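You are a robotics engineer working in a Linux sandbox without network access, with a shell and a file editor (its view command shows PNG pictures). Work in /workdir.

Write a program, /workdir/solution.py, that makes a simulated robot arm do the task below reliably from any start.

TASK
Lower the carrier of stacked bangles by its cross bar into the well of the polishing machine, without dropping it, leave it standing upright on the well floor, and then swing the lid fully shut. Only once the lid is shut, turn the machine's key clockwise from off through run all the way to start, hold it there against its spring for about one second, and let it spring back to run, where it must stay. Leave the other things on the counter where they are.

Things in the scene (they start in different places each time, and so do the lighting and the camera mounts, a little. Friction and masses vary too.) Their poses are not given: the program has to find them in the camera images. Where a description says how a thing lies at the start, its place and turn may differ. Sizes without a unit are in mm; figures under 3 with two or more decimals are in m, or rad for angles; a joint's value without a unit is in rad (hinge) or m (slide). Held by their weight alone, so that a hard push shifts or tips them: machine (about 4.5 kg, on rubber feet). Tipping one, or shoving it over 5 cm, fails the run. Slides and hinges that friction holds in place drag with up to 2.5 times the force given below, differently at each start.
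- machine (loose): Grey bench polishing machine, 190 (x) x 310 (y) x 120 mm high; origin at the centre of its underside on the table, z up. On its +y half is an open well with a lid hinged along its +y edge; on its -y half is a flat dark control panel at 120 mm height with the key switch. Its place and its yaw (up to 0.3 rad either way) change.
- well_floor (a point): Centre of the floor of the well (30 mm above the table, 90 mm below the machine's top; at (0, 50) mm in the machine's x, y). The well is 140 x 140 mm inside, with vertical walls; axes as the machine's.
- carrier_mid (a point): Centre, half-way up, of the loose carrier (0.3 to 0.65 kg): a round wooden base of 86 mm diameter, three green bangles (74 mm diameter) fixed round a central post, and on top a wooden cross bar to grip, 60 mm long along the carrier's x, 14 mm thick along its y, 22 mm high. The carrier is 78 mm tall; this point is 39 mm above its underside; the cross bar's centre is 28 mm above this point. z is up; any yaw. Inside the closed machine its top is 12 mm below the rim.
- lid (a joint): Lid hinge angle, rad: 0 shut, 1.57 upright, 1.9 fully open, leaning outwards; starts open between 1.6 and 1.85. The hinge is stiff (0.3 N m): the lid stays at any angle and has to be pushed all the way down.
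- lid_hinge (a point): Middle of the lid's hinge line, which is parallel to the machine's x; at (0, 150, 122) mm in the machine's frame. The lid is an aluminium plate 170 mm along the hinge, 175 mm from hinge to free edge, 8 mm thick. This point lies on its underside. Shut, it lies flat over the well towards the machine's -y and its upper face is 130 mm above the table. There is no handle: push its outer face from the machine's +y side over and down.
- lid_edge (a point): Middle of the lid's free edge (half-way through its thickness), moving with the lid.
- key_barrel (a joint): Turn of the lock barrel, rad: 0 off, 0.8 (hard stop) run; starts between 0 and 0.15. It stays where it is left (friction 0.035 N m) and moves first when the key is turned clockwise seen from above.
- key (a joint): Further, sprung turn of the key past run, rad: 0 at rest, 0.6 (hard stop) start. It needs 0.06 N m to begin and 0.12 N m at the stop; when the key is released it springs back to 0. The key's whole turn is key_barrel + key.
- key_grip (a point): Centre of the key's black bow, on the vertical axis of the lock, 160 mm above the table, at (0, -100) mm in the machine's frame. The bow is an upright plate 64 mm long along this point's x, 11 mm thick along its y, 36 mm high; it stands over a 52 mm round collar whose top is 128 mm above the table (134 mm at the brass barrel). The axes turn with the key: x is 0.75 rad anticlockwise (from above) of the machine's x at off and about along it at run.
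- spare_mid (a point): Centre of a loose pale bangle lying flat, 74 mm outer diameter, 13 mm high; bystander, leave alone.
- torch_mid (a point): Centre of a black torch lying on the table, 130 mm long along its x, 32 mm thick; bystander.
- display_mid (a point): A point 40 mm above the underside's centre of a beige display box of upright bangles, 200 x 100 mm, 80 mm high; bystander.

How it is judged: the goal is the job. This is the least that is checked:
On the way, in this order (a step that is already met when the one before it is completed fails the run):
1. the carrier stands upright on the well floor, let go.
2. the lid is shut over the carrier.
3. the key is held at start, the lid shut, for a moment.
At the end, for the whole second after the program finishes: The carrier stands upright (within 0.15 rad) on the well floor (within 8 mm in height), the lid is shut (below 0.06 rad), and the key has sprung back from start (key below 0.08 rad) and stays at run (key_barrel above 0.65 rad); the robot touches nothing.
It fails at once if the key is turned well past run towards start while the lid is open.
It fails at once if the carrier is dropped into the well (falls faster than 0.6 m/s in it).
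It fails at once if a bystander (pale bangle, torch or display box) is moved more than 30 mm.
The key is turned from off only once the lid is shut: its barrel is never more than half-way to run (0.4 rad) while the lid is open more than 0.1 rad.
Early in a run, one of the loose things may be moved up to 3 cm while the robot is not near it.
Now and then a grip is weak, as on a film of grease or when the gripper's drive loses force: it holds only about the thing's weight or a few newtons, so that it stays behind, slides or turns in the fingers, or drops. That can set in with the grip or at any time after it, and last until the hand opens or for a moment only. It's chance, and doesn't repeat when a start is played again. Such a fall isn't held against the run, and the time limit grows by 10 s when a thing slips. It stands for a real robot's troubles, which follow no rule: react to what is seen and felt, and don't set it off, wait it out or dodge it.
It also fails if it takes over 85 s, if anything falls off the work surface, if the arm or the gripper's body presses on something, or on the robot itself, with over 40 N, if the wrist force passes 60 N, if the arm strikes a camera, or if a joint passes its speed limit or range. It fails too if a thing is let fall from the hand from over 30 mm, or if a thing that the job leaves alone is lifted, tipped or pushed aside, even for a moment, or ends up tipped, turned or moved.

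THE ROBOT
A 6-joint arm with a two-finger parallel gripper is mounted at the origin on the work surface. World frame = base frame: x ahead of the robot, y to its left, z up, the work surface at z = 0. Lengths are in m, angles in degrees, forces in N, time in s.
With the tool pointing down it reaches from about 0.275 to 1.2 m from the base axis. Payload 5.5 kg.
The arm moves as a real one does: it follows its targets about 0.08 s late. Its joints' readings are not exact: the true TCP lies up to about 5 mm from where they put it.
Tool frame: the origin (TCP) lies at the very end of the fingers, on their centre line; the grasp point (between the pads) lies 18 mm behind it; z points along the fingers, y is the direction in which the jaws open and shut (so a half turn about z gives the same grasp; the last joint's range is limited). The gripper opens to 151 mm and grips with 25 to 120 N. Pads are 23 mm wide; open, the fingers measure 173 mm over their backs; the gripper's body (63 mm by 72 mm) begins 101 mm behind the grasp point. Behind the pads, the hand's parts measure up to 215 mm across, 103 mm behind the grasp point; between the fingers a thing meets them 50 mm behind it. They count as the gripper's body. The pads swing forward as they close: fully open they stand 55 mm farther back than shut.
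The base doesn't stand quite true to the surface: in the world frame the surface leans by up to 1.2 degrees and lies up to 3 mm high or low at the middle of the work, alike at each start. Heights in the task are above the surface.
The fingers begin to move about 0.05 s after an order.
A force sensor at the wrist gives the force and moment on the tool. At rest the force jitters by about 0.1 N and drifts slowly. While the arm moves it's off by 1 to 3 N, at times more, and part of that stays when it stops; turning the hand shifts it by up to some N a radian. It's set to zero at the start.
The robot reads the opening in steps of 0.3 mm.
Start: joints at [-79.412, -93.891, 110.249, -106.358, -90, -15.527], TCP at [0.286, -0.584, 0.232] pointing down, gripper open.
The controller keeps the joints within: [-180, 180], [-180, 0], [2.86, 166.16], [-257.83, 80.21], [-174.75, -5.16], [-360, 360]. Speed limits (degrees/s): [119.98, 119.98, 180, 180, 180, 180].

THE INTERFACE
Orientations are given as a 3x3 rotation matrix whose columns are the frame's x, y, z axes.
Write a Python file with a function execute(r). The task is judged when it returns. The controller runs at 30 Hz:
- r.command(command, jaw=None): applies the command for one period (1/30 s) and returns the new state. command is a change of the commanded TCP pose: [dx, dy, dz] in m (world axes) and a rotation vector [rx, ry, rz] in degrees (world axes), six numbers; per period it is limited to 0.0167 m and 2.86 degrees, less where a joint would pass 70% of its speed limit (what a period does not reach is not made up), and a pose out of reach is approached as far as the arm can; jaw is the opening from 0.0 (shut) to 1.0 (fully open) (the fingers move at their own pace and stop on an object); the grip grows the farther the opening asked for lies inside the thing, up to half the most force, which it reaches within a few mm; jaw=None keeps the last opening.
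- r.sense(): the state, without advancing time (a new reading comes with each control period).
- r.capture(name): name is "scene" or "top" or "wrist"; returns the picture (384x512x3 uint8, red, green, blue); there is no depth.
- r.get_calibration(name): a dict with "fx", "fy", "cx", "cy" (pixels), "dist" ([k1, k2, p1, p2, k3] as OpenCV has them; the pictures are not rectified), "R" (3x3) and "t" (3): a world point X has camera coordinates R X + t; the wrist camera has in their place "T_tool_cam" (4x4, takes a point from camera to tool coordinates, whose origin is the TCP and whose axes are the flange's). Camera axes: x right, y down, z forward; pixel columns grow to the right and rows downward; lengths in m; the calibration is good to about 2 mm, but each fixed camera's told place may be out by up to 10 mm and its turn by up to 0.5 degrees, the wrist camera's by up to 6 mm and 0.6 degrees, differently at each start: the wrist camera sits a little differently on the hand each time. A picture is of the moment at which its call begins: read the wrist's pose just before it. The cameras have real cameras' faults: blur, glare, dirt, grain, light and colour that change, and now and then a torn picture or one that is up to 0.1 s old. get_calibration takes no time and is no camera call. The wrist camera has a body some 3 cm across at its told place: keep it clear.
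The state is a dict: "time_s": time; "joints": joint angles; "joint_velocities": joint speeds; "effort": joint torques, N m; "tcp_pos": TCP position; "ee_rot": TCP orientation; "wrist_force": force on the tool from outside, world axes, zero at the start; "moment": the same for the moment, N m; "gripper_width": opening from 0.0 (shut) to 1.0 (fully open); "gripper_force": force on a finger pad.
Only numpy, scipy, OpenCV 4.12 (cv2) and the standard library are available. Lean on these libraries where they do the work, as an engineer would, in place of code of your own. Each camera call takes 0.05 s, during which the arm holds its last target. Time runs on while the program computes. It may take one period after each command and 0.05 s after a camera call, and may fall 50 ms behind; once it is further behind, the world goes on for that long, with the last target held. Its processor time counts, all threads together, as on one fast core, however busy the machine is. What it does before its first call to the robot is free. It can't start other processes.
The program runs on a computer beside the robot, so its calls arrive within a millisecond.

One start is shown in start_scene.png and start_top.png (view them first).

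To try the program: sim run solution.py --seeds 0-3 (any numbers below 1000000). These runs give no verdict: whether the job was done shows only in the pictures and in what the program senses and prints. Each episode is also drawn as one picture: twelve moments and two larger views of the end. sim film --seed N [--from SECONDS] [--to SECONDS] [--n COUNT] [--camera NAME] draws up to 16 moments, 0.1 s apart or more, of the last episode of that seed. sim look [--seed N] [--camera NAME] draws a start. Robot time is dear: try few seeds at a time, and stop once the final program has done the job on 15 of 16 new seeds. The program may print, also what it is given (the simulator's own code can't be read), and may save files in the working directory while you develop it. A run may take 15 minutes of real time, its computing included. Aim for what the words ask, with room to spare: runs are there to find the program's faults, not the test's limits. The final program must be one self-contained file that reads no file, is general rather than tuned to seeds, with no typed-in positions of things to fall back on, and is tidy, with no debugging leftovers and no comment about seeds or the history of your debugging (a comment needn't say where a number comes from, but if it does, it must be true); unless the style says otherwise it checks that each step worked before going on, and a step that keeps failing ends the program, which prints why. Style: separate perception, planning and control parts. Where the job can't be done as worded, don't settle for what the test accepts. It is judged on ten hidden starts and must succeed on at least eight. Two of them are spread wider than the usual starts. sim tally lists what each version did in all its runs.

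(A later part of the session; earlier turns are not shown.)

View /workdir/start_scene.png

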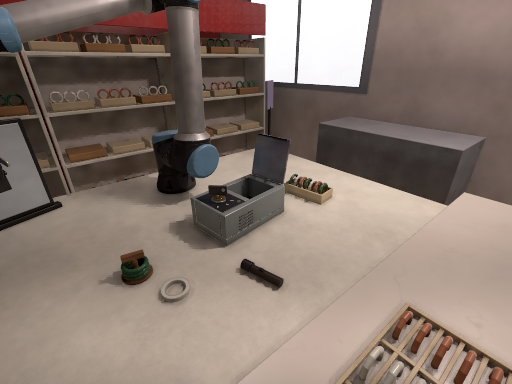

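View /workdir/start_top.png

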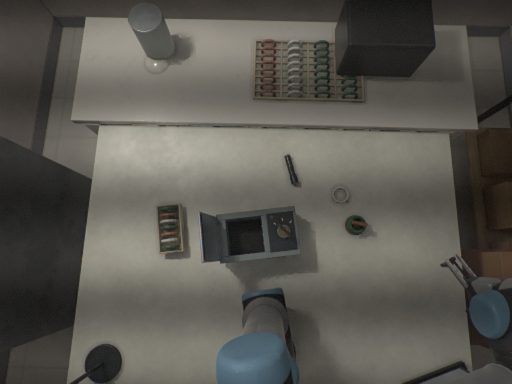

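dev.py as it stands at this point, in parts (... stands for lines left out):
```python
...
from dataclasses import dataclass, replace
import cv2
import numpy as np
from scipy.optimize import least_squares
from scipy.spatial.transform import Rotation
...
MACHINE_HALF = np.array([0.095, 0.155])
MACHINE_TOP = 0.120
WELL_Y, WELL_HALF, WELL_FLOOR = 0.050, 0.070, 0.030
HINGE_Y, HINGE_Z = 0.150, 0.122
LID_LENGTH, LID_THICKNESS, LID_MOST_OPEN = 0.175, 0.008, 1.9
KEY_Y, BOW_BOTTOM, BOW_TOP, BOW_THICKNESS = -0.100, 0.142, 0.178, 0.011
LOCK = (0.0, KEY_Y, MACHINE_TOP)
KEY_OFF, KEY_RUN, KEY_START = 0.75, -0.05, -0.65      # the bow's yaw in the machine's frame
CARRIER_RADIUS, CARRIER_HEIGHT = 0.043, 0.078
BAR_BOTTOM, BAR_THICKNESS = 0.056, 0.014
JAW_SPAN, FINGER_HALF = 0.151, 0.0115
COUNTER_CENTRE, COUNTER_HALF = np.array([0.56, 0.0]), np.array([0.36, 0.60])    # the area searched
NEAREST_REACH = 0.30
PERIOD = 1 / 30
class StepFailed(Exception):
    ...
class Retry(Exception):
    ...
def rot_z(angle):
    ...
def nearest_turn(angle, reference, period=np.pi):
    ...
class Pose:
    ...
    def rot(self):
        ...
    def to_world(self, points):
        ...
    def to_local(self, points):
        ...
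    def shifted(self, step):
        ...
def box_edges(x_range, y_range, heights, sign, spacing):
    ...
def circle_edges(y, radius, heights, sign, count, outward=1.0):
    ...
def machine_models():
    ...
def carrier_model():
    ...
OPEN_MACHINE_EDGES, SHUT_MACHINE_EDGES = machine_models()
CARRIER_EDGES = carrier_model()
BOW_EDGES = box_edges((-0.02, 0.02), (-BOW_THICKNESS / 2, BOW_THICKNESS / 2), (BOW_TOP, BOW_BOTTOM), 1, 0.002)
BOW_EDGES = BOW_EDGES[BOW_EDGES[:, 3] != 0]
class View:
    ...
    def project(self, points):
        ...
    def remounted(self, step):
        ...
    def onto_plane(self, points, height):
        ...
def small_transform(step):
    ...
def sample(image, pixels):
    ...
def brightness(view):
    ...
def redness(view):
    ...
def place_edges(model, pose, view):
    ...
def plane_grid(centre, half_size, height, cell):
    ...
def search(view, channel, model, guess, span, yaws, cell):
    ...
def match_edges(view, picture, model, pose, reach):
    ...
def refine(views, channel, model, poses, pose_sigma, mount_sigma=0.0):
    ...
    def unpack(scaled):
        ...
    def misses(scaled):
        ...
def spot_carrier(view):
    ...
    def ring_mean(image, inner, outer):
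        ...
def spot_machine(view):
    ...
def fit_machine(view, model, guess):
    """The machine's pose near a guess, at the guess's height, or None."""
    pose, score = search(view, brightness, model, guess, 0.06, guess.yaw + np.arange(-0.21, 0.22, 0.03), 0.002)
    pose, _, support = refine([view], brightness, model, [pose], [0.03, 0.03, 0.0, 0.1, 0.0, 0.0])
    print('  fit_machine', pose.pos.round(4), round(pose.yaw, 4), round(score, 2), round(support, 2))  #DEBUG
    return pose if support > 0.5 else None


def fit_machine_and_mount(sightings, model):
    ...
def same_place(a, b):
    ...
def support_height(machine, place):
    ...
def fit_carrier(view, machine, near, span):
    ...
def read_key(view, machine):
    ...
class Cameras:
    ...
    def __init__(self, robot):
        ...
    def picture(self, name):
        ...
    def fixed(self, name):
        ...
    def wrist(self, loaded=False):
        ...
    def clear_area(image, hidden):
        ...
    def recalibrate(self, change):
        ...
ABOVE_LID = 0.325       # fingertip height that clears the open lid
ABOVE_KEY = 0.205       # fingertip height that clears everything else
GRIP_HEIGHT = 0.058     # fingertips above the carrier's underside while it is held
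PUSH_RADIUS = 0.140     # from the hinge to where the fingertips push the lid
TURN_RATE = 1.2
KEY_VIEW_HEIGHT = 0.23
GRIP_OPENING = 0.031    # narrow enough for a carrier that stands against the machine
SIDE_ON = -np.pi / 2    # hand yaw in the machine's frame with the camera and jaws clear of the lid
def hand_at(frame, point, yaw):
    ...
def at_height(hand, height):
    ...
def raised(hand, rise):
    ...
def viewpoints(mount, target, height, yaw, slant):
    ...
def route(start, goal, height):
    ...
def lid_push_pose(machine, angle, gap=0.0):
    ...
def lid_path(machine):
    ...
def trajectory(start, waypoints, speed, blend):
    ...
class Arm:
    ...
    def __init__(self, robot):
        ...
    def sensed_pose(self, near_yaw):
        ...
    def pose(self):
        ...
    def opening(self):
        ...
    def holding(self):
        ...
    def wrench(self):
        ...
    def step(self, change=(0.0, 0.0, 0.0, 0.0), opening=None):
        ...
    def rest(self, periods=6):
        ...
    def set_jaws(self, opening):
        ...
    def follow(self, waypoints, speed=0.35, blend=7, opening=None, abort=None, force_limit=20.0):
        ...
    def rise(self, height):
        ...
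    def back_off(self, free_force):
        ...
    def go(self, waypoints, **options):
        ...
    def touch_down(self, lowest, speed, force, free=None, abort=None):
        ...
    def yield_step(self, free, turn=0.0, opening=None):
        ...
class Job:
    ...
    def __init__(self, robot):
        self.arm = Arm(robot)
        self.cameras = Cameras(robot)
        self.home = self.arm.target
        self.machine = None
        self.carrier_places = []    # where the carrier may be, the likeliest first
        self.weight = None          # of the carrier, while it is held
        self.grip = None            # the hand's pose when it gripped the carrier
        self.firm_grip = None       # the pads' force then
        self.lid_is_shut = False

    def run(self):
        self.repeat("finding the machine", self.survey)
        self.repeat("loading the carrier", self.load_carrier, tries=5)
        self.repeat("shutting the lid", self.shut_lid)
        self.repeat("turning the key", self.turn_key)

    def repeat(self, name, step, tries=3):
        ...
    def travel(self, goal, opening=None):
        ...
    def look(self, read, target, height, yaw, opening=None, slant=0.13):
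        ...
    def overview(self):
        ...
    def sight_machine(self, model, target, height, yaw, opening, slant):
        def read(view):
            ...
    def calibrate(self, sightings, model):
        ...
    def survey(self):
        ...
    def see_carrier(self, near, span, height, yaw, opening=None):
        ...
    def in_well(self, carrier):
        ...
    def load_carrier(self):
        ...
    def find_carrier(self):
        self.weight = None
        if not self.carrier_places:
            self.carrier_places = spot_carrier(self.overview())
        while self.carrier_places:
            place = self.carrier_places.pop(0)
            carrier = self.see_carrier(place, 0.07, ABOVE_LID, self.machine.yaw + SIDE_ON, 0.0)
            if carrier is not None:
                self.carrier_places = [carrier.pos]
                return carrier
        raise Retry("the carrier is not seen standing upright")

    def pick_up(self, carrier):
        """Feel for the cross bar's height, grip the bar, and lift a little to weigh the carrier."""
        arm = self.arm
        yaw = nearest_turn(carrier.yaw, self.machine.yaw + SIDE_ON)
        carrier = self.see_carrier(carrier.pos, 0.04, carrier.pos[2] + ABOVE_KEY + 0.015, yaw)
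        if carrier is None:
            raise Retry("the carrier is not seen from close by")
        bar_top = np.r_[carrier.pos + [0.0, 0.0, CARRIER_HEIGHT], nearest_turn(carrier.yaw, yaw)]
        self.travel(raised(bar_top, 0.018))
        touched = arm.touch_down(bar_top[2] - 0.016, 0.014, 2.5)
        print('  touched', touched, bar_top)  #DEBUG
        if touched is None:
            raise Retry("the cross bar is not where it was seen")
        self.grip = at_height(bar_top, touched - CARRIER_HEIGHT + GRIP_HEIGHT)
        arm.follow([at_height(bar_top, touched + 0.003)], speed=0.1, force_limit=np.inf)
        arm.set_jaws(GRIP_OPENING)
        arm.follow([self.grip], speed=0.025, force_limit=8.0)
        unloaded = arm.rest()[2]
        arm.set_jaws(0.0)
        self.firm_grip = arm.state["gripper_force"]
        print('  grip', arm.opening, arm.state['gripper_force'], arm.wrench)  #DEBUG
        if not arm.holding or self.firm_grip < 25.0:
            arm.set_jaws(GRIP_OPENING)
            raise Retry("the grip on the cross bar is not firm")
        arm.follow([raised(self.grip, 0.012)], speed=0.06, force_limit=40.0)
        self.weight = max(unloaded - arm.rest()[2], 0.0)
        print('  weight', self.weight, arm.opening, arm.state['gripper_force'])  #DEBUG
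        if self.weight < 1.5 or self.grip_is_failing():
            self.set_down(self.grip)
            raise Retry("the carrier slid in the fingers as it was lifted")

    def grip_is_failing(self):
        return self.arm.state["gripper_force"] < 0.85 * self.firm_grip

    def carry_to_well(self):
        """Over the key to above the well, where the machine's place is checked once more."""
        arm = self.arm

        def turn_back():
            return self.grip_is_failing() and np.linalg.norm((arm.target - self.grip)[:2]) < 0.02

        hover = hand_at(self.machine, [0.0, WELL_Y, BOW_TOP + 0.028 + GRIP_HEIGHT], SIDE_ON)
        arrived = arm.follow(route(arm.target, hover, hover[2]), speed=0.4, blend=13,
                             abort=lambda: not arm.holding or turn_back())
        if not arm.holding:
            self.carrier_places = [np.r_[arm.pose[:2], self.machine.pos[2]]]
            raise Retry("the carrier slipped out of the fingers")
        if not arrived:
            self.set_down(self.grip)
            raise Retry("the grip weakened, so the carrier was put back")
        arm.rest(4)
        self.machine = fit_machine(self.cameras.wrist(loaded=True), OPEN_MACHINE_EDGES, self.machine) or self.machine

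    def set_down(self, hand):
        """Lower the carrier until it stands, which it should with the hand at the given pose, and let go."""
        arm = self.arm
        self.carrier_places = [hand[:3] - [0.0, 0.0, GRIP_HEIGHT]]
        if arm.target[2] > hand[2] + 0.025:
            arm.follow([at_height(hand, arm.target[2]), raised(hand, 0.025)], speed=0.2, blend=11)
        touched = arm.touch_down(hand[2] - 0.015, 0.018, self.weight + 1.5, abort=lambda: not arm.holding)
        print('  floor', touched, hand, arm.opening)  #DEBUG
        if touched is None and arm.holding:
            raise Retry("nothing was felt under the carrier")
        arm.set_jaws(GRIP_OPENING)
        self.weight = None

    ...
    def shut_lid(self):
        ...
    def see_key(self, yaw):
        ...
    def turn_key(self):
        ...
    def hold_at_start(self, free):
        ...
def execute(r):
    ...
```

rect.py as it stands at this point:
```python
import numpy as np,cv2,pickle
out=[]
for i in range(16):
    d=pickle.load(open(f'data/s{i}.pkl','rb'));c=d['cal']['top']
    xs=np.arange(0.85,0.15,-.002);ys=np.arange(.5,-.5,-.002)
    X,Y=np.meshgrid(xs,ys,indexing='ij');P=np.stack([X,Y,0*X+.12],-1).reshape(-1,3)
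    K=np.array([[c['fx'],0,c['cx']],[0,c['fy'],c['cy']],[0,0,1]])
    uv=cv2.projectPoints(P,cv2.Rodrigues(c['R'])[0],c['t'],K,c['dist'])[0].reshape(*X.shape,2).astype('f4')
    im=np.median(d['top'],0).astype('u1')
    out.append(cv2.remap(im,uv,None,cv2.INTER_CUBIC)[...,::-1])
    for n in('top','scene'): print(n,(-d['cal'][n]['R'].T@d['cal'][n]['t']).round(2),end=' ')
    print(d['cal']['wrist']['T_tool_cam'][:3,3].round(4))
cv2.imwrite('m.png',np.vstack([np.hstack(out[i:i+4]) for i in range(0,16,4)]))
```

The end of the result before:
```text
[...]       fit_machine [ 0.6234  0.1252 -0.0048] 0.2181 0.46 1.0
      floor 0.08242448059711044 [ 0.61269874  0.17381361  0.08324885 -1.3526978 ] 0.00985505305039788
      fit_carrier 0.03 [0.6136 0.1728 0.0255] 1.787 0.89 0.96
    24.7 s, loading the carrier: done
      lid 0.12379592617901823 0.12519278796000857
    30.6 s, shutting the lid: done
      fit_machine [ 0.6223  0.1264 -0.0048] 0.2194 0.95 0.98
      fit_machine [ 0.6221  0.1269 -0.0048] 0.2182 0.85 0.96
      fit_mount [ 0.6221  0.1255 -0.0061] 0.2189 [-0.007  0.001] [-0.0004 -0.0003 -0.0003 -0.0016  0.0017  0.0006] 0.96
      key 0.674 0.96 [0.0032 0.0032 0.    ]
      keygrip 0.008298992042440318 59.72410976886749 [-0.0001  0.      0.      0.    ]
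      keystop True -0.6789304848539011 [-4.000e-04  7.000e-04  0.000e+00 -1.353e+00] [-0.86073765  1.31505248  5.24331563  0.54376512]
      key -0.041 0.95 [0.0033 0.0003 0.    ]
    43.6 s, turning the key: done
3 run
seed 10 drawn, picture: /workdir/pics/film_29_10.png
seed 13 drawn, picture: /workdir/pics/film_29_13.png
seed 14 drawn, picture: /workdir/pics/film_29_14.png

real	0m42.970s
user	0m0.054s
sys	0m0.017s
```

```bash
cd /workdir; python3 - <<'E'
s=open('dev.py').read()
def R(a,b):
    global s
    assert a in s,a
    s=s.replace(a,b)
R("[0.03, 0.03, 0.0, 0.1, 0.0, 0.0])\n","[0.03, 0.03, 0.006, 0.1, 0.0, 0.0])\n")
R("near a guess, at the guess's height, or None","near a guess, or None")
R("return pose if support > 0.5 else None","return pose if support > 0.6 else None")
open('dev.py','w').write(s)
E
cat > inj.py <<'E'

_run=Job.run
def run(self):
    arm=self.arm;st=arm.step;S={'n':-1}
    def step(change=(0.,0.,0.,0.),opening=None):
        if S['n']<0 and self.weight is not None:
            x,y,z=self.machine.to_local(arm.pose[:3])
            if COND: S['n']=0;print('INJECT',round(x,3),round(y,3),round(z,3),arm.state['time_s'])
        if 0<=S['n']<5:
            opening=0.018 if S['n']<4 else 0.0;S['n']+=1
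        st(change,opening)
    arm.step=step
    self.repeat("finding the machine", self.survey)
    self.repeat("loading the carrier", self.load_carrier, tries=2)
Job.run=run
E
cat > gi.sh <<'E'
(cat dev.py; sed "s/COND/$2/" inj.py; cat shim.py) > trial.py
sim run trial.py --seeds $1 | grep -v fit_m; f=$(ls -t data/r_*.pkl | head -1); mv $f data/run9$1.pkl
E
bash gi.sh 1 "z>0.2"; bash gi.sh 3 "y>-0.17";  bash gi.sh 4 "y>-0.06"
```

```text
seed 1: ran (19.41 s, 0.47 s of it while the program computed)
  peaks (forces smoothed over 0.04 s; joint_speed as a share of its limit): {'wrist_N': 16.19, 'joint_speed': 0.43}
  printed:
    REC 92066
    6.4 s, finding the machine: done
      fit_carrier 0.0 [ 0.5653 -0.4279 -0.0046] 2.548 0.84 0.9
      fit_carrier 0.0 [ 0.5655 -0.4267 -0.0058] 2.558 0.83 0.91
      touched 0.07664803301500302 [ 0.56551978 -0.42667788  0.07221981 -0.58352647]
      grip 0.00985505305039788 62.72800104385169 [-0.733897    2.00651608  7.86084508 -0.02032254]
      weight 1.7650478636113718 0.008039648541114058 62.35626562687685
    14.9 s, loading the carrier: the carrier slipped out of the fingers
    INJECT -0.075 -0.445 0.201 15.5417
      floor None [ 0.56551978 -0.42667788  0.05664803 -0.58352647] 0.0
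    17.2 s, loading the carrier: the grip weakened, so the carrier was put back
    stopped: loading the carrier failed 2 times, the last time because the grip weakened, so the carrier was put back
seed 1 drawn, picture: /workdir/pics/film_30_1.png
1 run
seed 3: ran (28.58 s, 0.65 s of it while the program computed)
  peaks (forces smoothed over 0.04 s; joint_speed as a share of its limit): {'wrist_N': 17.51, 'joint_speed': 0.46}
  printed:
    REC 57500
    6.6 s, finding the machine: done
      fit_carrier 0.0 [ 0.567  -0.2639 -0.0043] 0.419 0.8 0.8
      fit_carrier 0.0 [ 0.5661 -0.2628 -0.0042] 0.423 0.87 0.95
      touched 0.07512005123187407 [ 0.5660656  -0.26277339  0.07379063 -2.71859646]
      grip 0.00985505305039788 62.596056680049514 [-1.37983537  0.18510797  7.46494951  0.00777918]
      weight 0.912815852874175 0.012189144562334218 21.016115248203278
      floor 0.0669397577049582 [ 0.5660656  -0.26277339  0.05512005 -2.71859646] 0.012189144562334218
    16.0 s, loading the carrier: the carrier slid in the fingers as it was lifted
      fit_carrier 0.0 [ 0.5674 -0.2637 -0.005 ] 0.422 0.82 0.84
      fit_carrier 0.0 [ 0.5665 -0.2629 -0.0038] 0.425 0.87 0.94
      touched 0.07515858641194502 [ 0.56646286 -0.26289473  0.07421142 -2.71692744]
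      grip 0.00985505305039788 62.57989412508323 [-1.03724495e+00  5.48279605e-01  7.90717333e+00  6.35736194e-03]
      weight 4.280785589124005 0.00985505305039788 61.34562221901433
    INJECT 0.062 -0.163 0.265 26.9833
    27.3 s, loading the carrier: the carrier slipped out of the fingers
    stopped: loading the carrier failed 2 times, the last time because the carrier slipped out of the fingers
seed 3 drawn, picture: /workdir/pics/film_31_3.png
1 run
seed 4: ran (17.56 s, 0.64 s of it while the program computed)
  peaks (forces smoothed over 0.04 s; joint_speed as a share of its limit): {'wrist_N': 12.5, 'joint_speed': 0.4}
  printed:
    REC 17124
    6.4 s, finding the machine: done
      fit_carrier 0.0 [ 0.6368 -0.2382 -0.013 ] 1.827 0.81 0.83
      fit_carrier 0.0 [ 0.6371 -0.2378 -0.0129] 1.835 0.84 0.89
      touched 0.07492220817976884 [ 0.63705635 -0.23778908  0.06514069 -1.30673943]
      grip 0.00985505305039788 62.58605505223386 [-2.75928427e-01  9.79195671e-01  7.76105846e+00 -1.49616457e-03]
      weight 3.690569347411035 0.00985505305039788 61.33459208300337
    INJECT 0.048 -0.052 0.264 14.9667
    15.3 s, loading the carrier: the carrier slipped out of the fingers
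      fit_carrier 0.12 [0.559  0.0816 0.0187] 1.318 0.35 0.98
      fit_carrier 0.03 [0.5589 0.0817 0.0176] 1.318 0.86 0.99
    16.0 s, loading the carrier: done
seed 4 drawn, picture: /workdir/pics/film_32_4.png
1 run
```

```bash
cd /workdir; sim film --seed 3 --from 26.8 --to 28.5 --n 12 --camera scene; python3 - <<'E'
import pickle,numpy as np
for k,a,b in((91,12.3,15),(93,13.3,16),(11,12.4,13.4)):
    log,_=pickle.load(open(f'data/run{k}.pkl','rb'));print(k)
    for s,j in log[::2]:
        if a<s['time_s']<b: print(f"{s['time_s']:.2f} z{s['tcp_pos'][2]*1e3:.1f} w{s['gripper_width']*151:.1f} gf{s['gripper_force']:.1f} Fz{s['wrist_force'][2]:.1f}")
E
```

View /workdir/pics/film_31_3.png

```text
picture: /workdir/pics/part_3_3.png
91
12.34 z79.6 w31.1 gf0.0 Fz-0.2
12.41 z79.6 w31.1 gf0.0 Fz0.2
12.47 z79.1 w31.1 gf0.0 Fz0.4
12.54 z78.0 w31.1 gf0.0 Fz0.4
12.61 z76.4 w31.1 gf0.0 Fz0.3
12.68 z74.7 w31.1 gf0.0 Fz0.7
12.74 z73.1 w31.1 gf0.0 Fz0.5
12.81 z71.4 w31.1 gf0.0 Fz0.1
12.88 z69.7 w31.1 gf0.0 Fz-0.0
12.94 z68.0 w31.1 gf0.0 Fz0.2
13.01 z66.4 w31.1 gf0.0 Fz0.3
13.07 z64.7 w31.1 gf0.0 Fz0.2
13.14 z63.0 w31.1 gf0.0 Fz0.4
13.21 z61.4 w31.1 gf0.0 Fz0.6
13.28 z59.7 w31.1 gf0.0 Fz0.1
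13.34 z58.2 w31.1 gf0.0 Fz-0.1
13.41 z57.1 w31.1 gf0.0 Fz-0.3
13.47 z56.7 w31.1 gf0.0 Fz0.2
13.54 z56.6 w31.1 gf0.0 Fz0.2
13.61 z56.6 w31.1 gf0.0 Fz0.2
13.68 z56.6 w31.1 gf0.0 Fz0.3
13.74 z56.6 w29.6 gf0.0 Fz0.3
13.81 z56.6 w19.5 gf0.0 Fz0.1
13.88 z57.0 w10.1 gf61.0 Fz18.9
13.94 z57.2 w9.9 gf62.7 Fz7.9
14.01 z57.3 w9.9 gf62.5 Fz5.1
14.07 z57.5 w9.9 gf61.3 Fz-3.5
14.14 z59.0 w9.6 gf61.3 Fz-3.5
14.21 z62.2 w9.3 gf61.2 Fz-2.6
14.28 z65.6 w8.6 gf61.8 Fz-1.7
14.34 z67.8 w8.0 gf62.2 Fz-1.4
14.41 z68.5 w8.0 gf62.3 Fz-2.1
14.47 z68.6 w8.0 gf62.3 Fz-2.1
14.54 z68.6 w8.0 gf62.3 Fz-1.6
14.61 z68.6 w8.0 gf62.4 Fz-1.5
14.68 z68.6 w8.0 gf62.3 Fz-2.5
14.74 z69.4 w7.8 gf62.4 Fz-3.1
14.81 z73.0 w7.0 gf62.9 Fz-4.5
14.88 z82.7 w0.5 gf0.0 Fz-1.8
14.94 z95.4 w0.0 gf0.0 Fz4.1
93
13.34 z77.9 w31.1 gf0.0 Fz0.1
13.41 z77.1 w31.1 gf0.0 Fz-0.1
13.47 z75.7 w31.1 gf0.0 Fz-0.2
13.54 z74.1 w31.1 gf0.0 Fz-0.7
13.61 z72.4 w31.1 gf0.0 Fz-0.9
13.68 z70.7 w31.1 gf0.0 Fz-0.4
13.74 z69.0 w31.1 gf0.0 Fz-0.1
13.81 z67.4 w31.1 gf0.0 Fz0.0
13.88 z65.7 w31.1 gf0.0 Fz-0.4
13.94 z64.0 w31.1 gf0.0 Fz-0.2
14.01 z62.4 w31.1 gf0.0 Fz-0.1
14.07 z60.7 w31.1 gf0.0 Fz-0.2
14.14 z59.0 w31.1 gf0.0 Fz-0.3
14.21 z57.4 w31.1 gf0.0 Fz-0.3
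14.28 z56.0 w31.1 gf0.0 Fz-0.7
14.34 z55.3 w31.1 gf0.0 Fz-0.8
14.41 z55.1 w31.1 gf0.0 Fz-0.5
14.47 z55.1 w31.1 gf0.0 Fz-0.4
14.54 z55.1 w31.1 gf0.0 Fz-0.5
14.61 z55.1 w31.1 gf0.0 Fz-0.4
14.68 z55.1 w24.6 gf0.0 Fz-0.4
14.74 z55.1 w14.3 gf12.2 Fz6.6
14.81 z55.7 w9.9 gf62.5 Fz6.8
14.88 z55.7 w9.9 gf62.6 Fz7.3
14.94 z55.8 w9.9 gf61.4 Fz-0.6
15.01 z56.5 w12.2 gf33.1 Fz-3.0
15.07 z59.1 w12.7 gf19.9 Fz-2.2
15.14 z62.6 w12.7 gf18.3 Fz-1.1
15.21 z65.5 w12.7 gf16.9 Fz-0.7
15.28 z66.8 w12.7 gf16.3 Fz-1.0
15.34 z67.1 w12.2 gf20.3 Fz-1.5
15.41 z67.1 w12.2 gf21.0 Fz-1.4
15.47 z67.1 w12.2 gf21.0 Fz-1.2
15.54 z67.1 w12.2 gf21.0 Fz-1.2
15.61 z67.1 w12.2 gf21.0 Fz-1.1
15.68 z67.1 w12.2 gf21.0 Fz-1.1
15.74 z67.1 w12.2 gf21.3 Fz0.8
15.81 z66.7 w12.2 gf21.6 Fz2.2
15.88 z66.4 w18.7 gf0.0 Fz-0.4
15.94 z66.3 w29.3 gf0.0 Fz-0.3
11
12.46 z55.3 w9.9 gf62.0 Fz4.6
12.53 z55.5 w9.9 gf61.0 Fz-1.3
12.59 z57.2 w9.9 gf58.4 Fz-1.2
12.66 z60.4 w9.9 gf54.1 Fz-1.5
12.72 z63.8 w9.9 gf49.1 Fz-0.8
12.79 z65.9 w9.9 gf46.3 Fz-0.4
12.86 z66.6 w9.9 gf45.5 Fz-0.8
12.93 z66.7 w9.9 gf45.4 Fz-1.0
12.99 z66.7 w9.3 gf50.5 Fz1.4
13.06 z66.7 w9.3 gf50.9 Fz1.7
13.12 z66.7 w10.9 gf35.4 Fz-3.5
13.19 z66.6 w21.0 gf0.0 Fz0.1
13.26 z66.6 w30.3 gf0.0 Fz-0.0
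13.32 z66.7 w30.9 gf0.0 Fz-0.2
13.39 z66.7 w31.1 gf0.0 Fz-0.2
```

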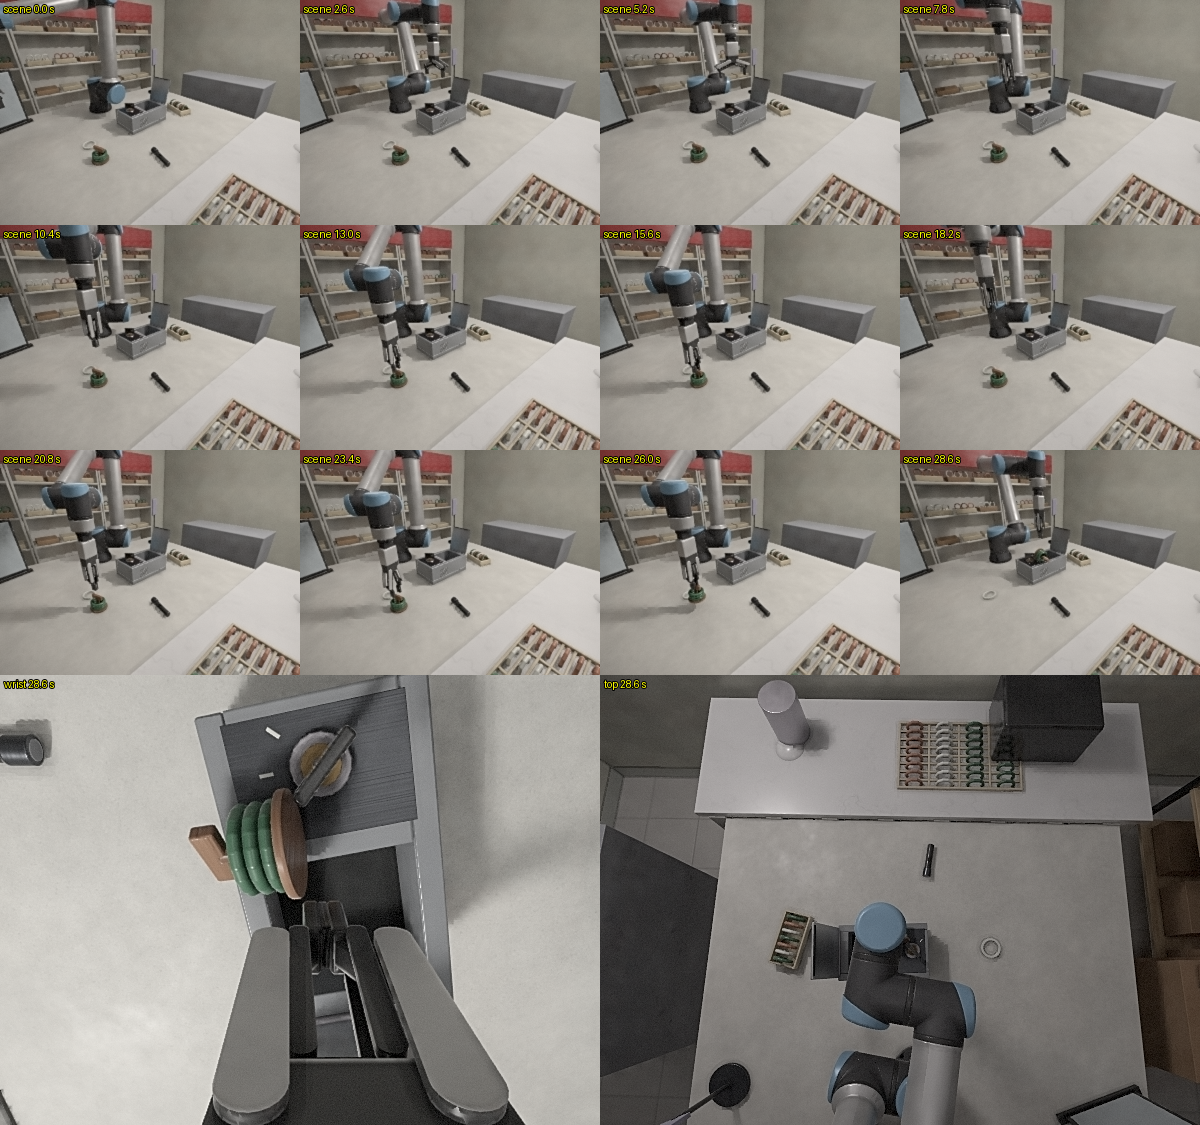

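```bash
cd /workdir; python3 - <<'E'
s=open('dev.py').read()
def R(a,b):
    global s
    assert a in s,a
    s=s.replace(a,b)
R('''        self.firm_grip = arm.state["gripper_force"]
''','''        self.firm_force, self.firm_opening = arm.state["gripper_force"], arm.opening
''')
R("self.firm_grip < 25.0","self.firm_force < 25.0")
R("        self.firm_grip = None       # the pads' force then\n","        self.firm_force = None      # the pads' force then\n        self.firm_opening = None    # the jaws' opening then\n")
R('''        return self.arm.state["gripper_force"] < 0.85 * self.firm_grip
''','''        return (self.arm.state["gripper_force"] < 0.85 * self.firm_force
                or abs(self.arm.opening - self.firm_opening) > 0.001)
''')
R("self.weight < 1.5 or","self.weight < 2.0 or")
R('''            self.carrier_places = [np.r_[arm.pose[:2], self.machine.pos[2]]]
''','''            self.weight = None
            self.carrier_places = [np.r_[arm.target[:2], self.machine.pos[2]]]
''')
R("raised(bar_top, 0.018)","raised(bar_top, 0.022)")
R("bar_top[2] - 0.016","bar_top[2] - 0.014")
R('''        if arm.target[2] > hand[2] + 0.025:
            arm.follow([at_height(hand, arm.target[2]), raised(hand, 0.025)], speed=0.2, blend=11)
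''','''        if arm.target[2] > hand[2] + 0.028:
            arm.follow([at_height(hand, arm.target[2]), raised(hand, 0.028)], speed=0.2, blend=11,
                       abort=lambda: not arm.holding)
''')
open('dev.py','w').write(s)
E
cat > t4.py <<'E'
from dev import *
import pickle
for i in range(16):
    d=pickle.load(open(f'data/s{i}.pkl','rb'));o=[]
    for n in('top','scene'):
        c=d['cal'][n];T=np.eye(4);T[:3,:3]=c['R'];T[:3,3]=c['t'];im=np.median(d[n],0).astype('f4')
        v=View(im,c,np.linalg.inv(T),Cameras.clear_area(im,[]))
        p,s=search(v, brightness, OPEN_MACHINE_EDGES, Pose(np.r_[COUNTER_CENTRE, 0.0]),COUNTER_HALF - MACHINE_HALF, np.arange(-0.6, 0.61, 0.05), 0.003)
        o+=[p.pos[:2].round(3),round(p.yaw,2),round(s,2),spot_carrier(v)[0][:2].round(3)]
    print(i,*o)
E
python3 t4.py; sed -i 's/tries=2/tries=3/' inj.py; bash gi.sh 1 "y>-0.39"
```

```text
0 [ 0.503 -0.03 ] -0.3 0.95 [ 0.677 -0.216] [ 0.482 -0.027] -0.3 0.9 [ 0.677 -0.222]
1 [0.512 0.039] 0.25 0.93 [ 0.566 -0.387] [0.533 0.018] 0.25 0.61 [ 0.602 -0.411]
2 [0.593 0.093] -0.25 0.96 [ 0.557 -0.18 ] [0.587 0.093] -0.25 0.91 [ 0.56  -0.183]
3 [0.419 0.126] 0.05 0.96 [ 0.59  -0.267] [0.437 0.123] 0.0 0.79 [ 0.614 -0.27 ]
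4 [0.557 0.021] -0.25 0.94 [ 0.635 -0.246] [0.554 0.024] -0.25 0.89 [ 0.659 -0.255]
5 [0.521 0.033] -0.15 0.95 [ 0.512 -0.204] [0.524 0.027] -0.15 0.89 [ 0.536 -0.219]
6 [0.533 0.015] -0.05 0.94 [ 0.554 -0.366] [0.542 0.018] -0.1 0.87 [ 0.572 -0.366]
7 [0.569 0.039] -0.15 0.95 [ 0.581 -0.405] [0.572 0.045] -0.2 0.89 [ 0.596 -0.405]
8 [0.53  0.048] 0.15 0.96 [ 0.437 -0.273] [0.557 0.042] 0.15 0.75 [ 0.485 -0.279]
9 [0.521 0.087] 0.15 0.96 [ 0.479 -0.147] [0.506 0.084] 0.15 0.9 [ 0.485 -0.159]
10 [ 0.461 -0.009] -0.2 0.95 [ 0.647 -0.288] [ 0.467 -0.003] -0.2 0.9 [ 0.668 -0.288]
11 [0.575 0.057] -0.3 0.93 [ 0.488 -0.165] [0.584 0.048] -0.3 0.91 [ 0.512 -0.18 ]
12 [0.563 0.051] -0.2 0.95 [ 0.575 -0.18 ] [0.584 0.03 ] -0.2 0.87 [ 0.605 -0.201]
13 [0.506 0.012] -0.15 0.95 [ 0.665 -0.189] [0.503 0.003] -0.15 0.9 [ 0.671 -0.201]
14 [0.638 0.132] 0.25 0.91 [ 0.539 -0.354] [0.641 0.126] 0.2 0.87 [ 0.557 -0.366]
15 [0.47 0.15] -0.25 0.96 [ 0.47  -0.369] [0.485 0.135] -0.3 0.91 [ 0.497 -0.381]
seed 1: ran (31.85 s, 0.78 s of it while the program computed)
  peaks (forces smoothed over 0.04 s; joint_speed as a share of its limit): {'wrist_N': 19.05, 'joint_speed': 0.52}
  printed:
    REC 92066
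    6.5 s, finding the machine: done
      fit_carrier 0.0 [ 0.5652 -0.428  -0.0041] 2.547 0.84 0.87
      fit_carrier 0.0 [ 0.5654 -0.4268 -0.005 ] 2.552 0.83 0.88
      touched 0.07668891267718475 [ 0.56543287 -0.42683586  0.07296878 -0.58982039]
      grip 0.00985505305039788 62.579914896705304 [-0.03792028  2.78992187  7.9740865  -0.02006333]
      weight 6.043567152921257 0.00985505305039788 61.42620667316692
    INJECT -0.066 -0.384 0.264 15.875
    16.2 s, loading the carrier: the carrier slipped out of the fingers
      fit_carrier 0.0 [ 0.4635 -0.253  -0.0073] 2.431 0.84 0.9
      fit_carrier 0.12 [ 0.4944 -0.2593  0.0966] 1.466 0.29 0.31
      fit_carrier 0.0 [ 0.4647 -0.2507 -0.0065] 2.444 0.87 0.94
      touched 0.07507103706542428 [ 0.46467844 -0.25069113  0.07147235 -0.69745585]
      grip 0.00985505305039788 62.1678352665549 [-0.64950341  3.02980968 10.19115937 -0.02248433]
      weight 6.408795577652846 0.00985505305039788 61.39442524148258
      floor 0.08332340434426255 [ 0.50377978  0.0692305   0.08471492 -1.29713856] 0.00985505305039788
      fit_carrier 0.03 [0.5039 0.0672 0.0229] 1.842 0.86 0.95
    30.3 s, loading the carrier: done
seed 1 drawn, picture: /workdir/pics/film_33_1.png
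1 run
```

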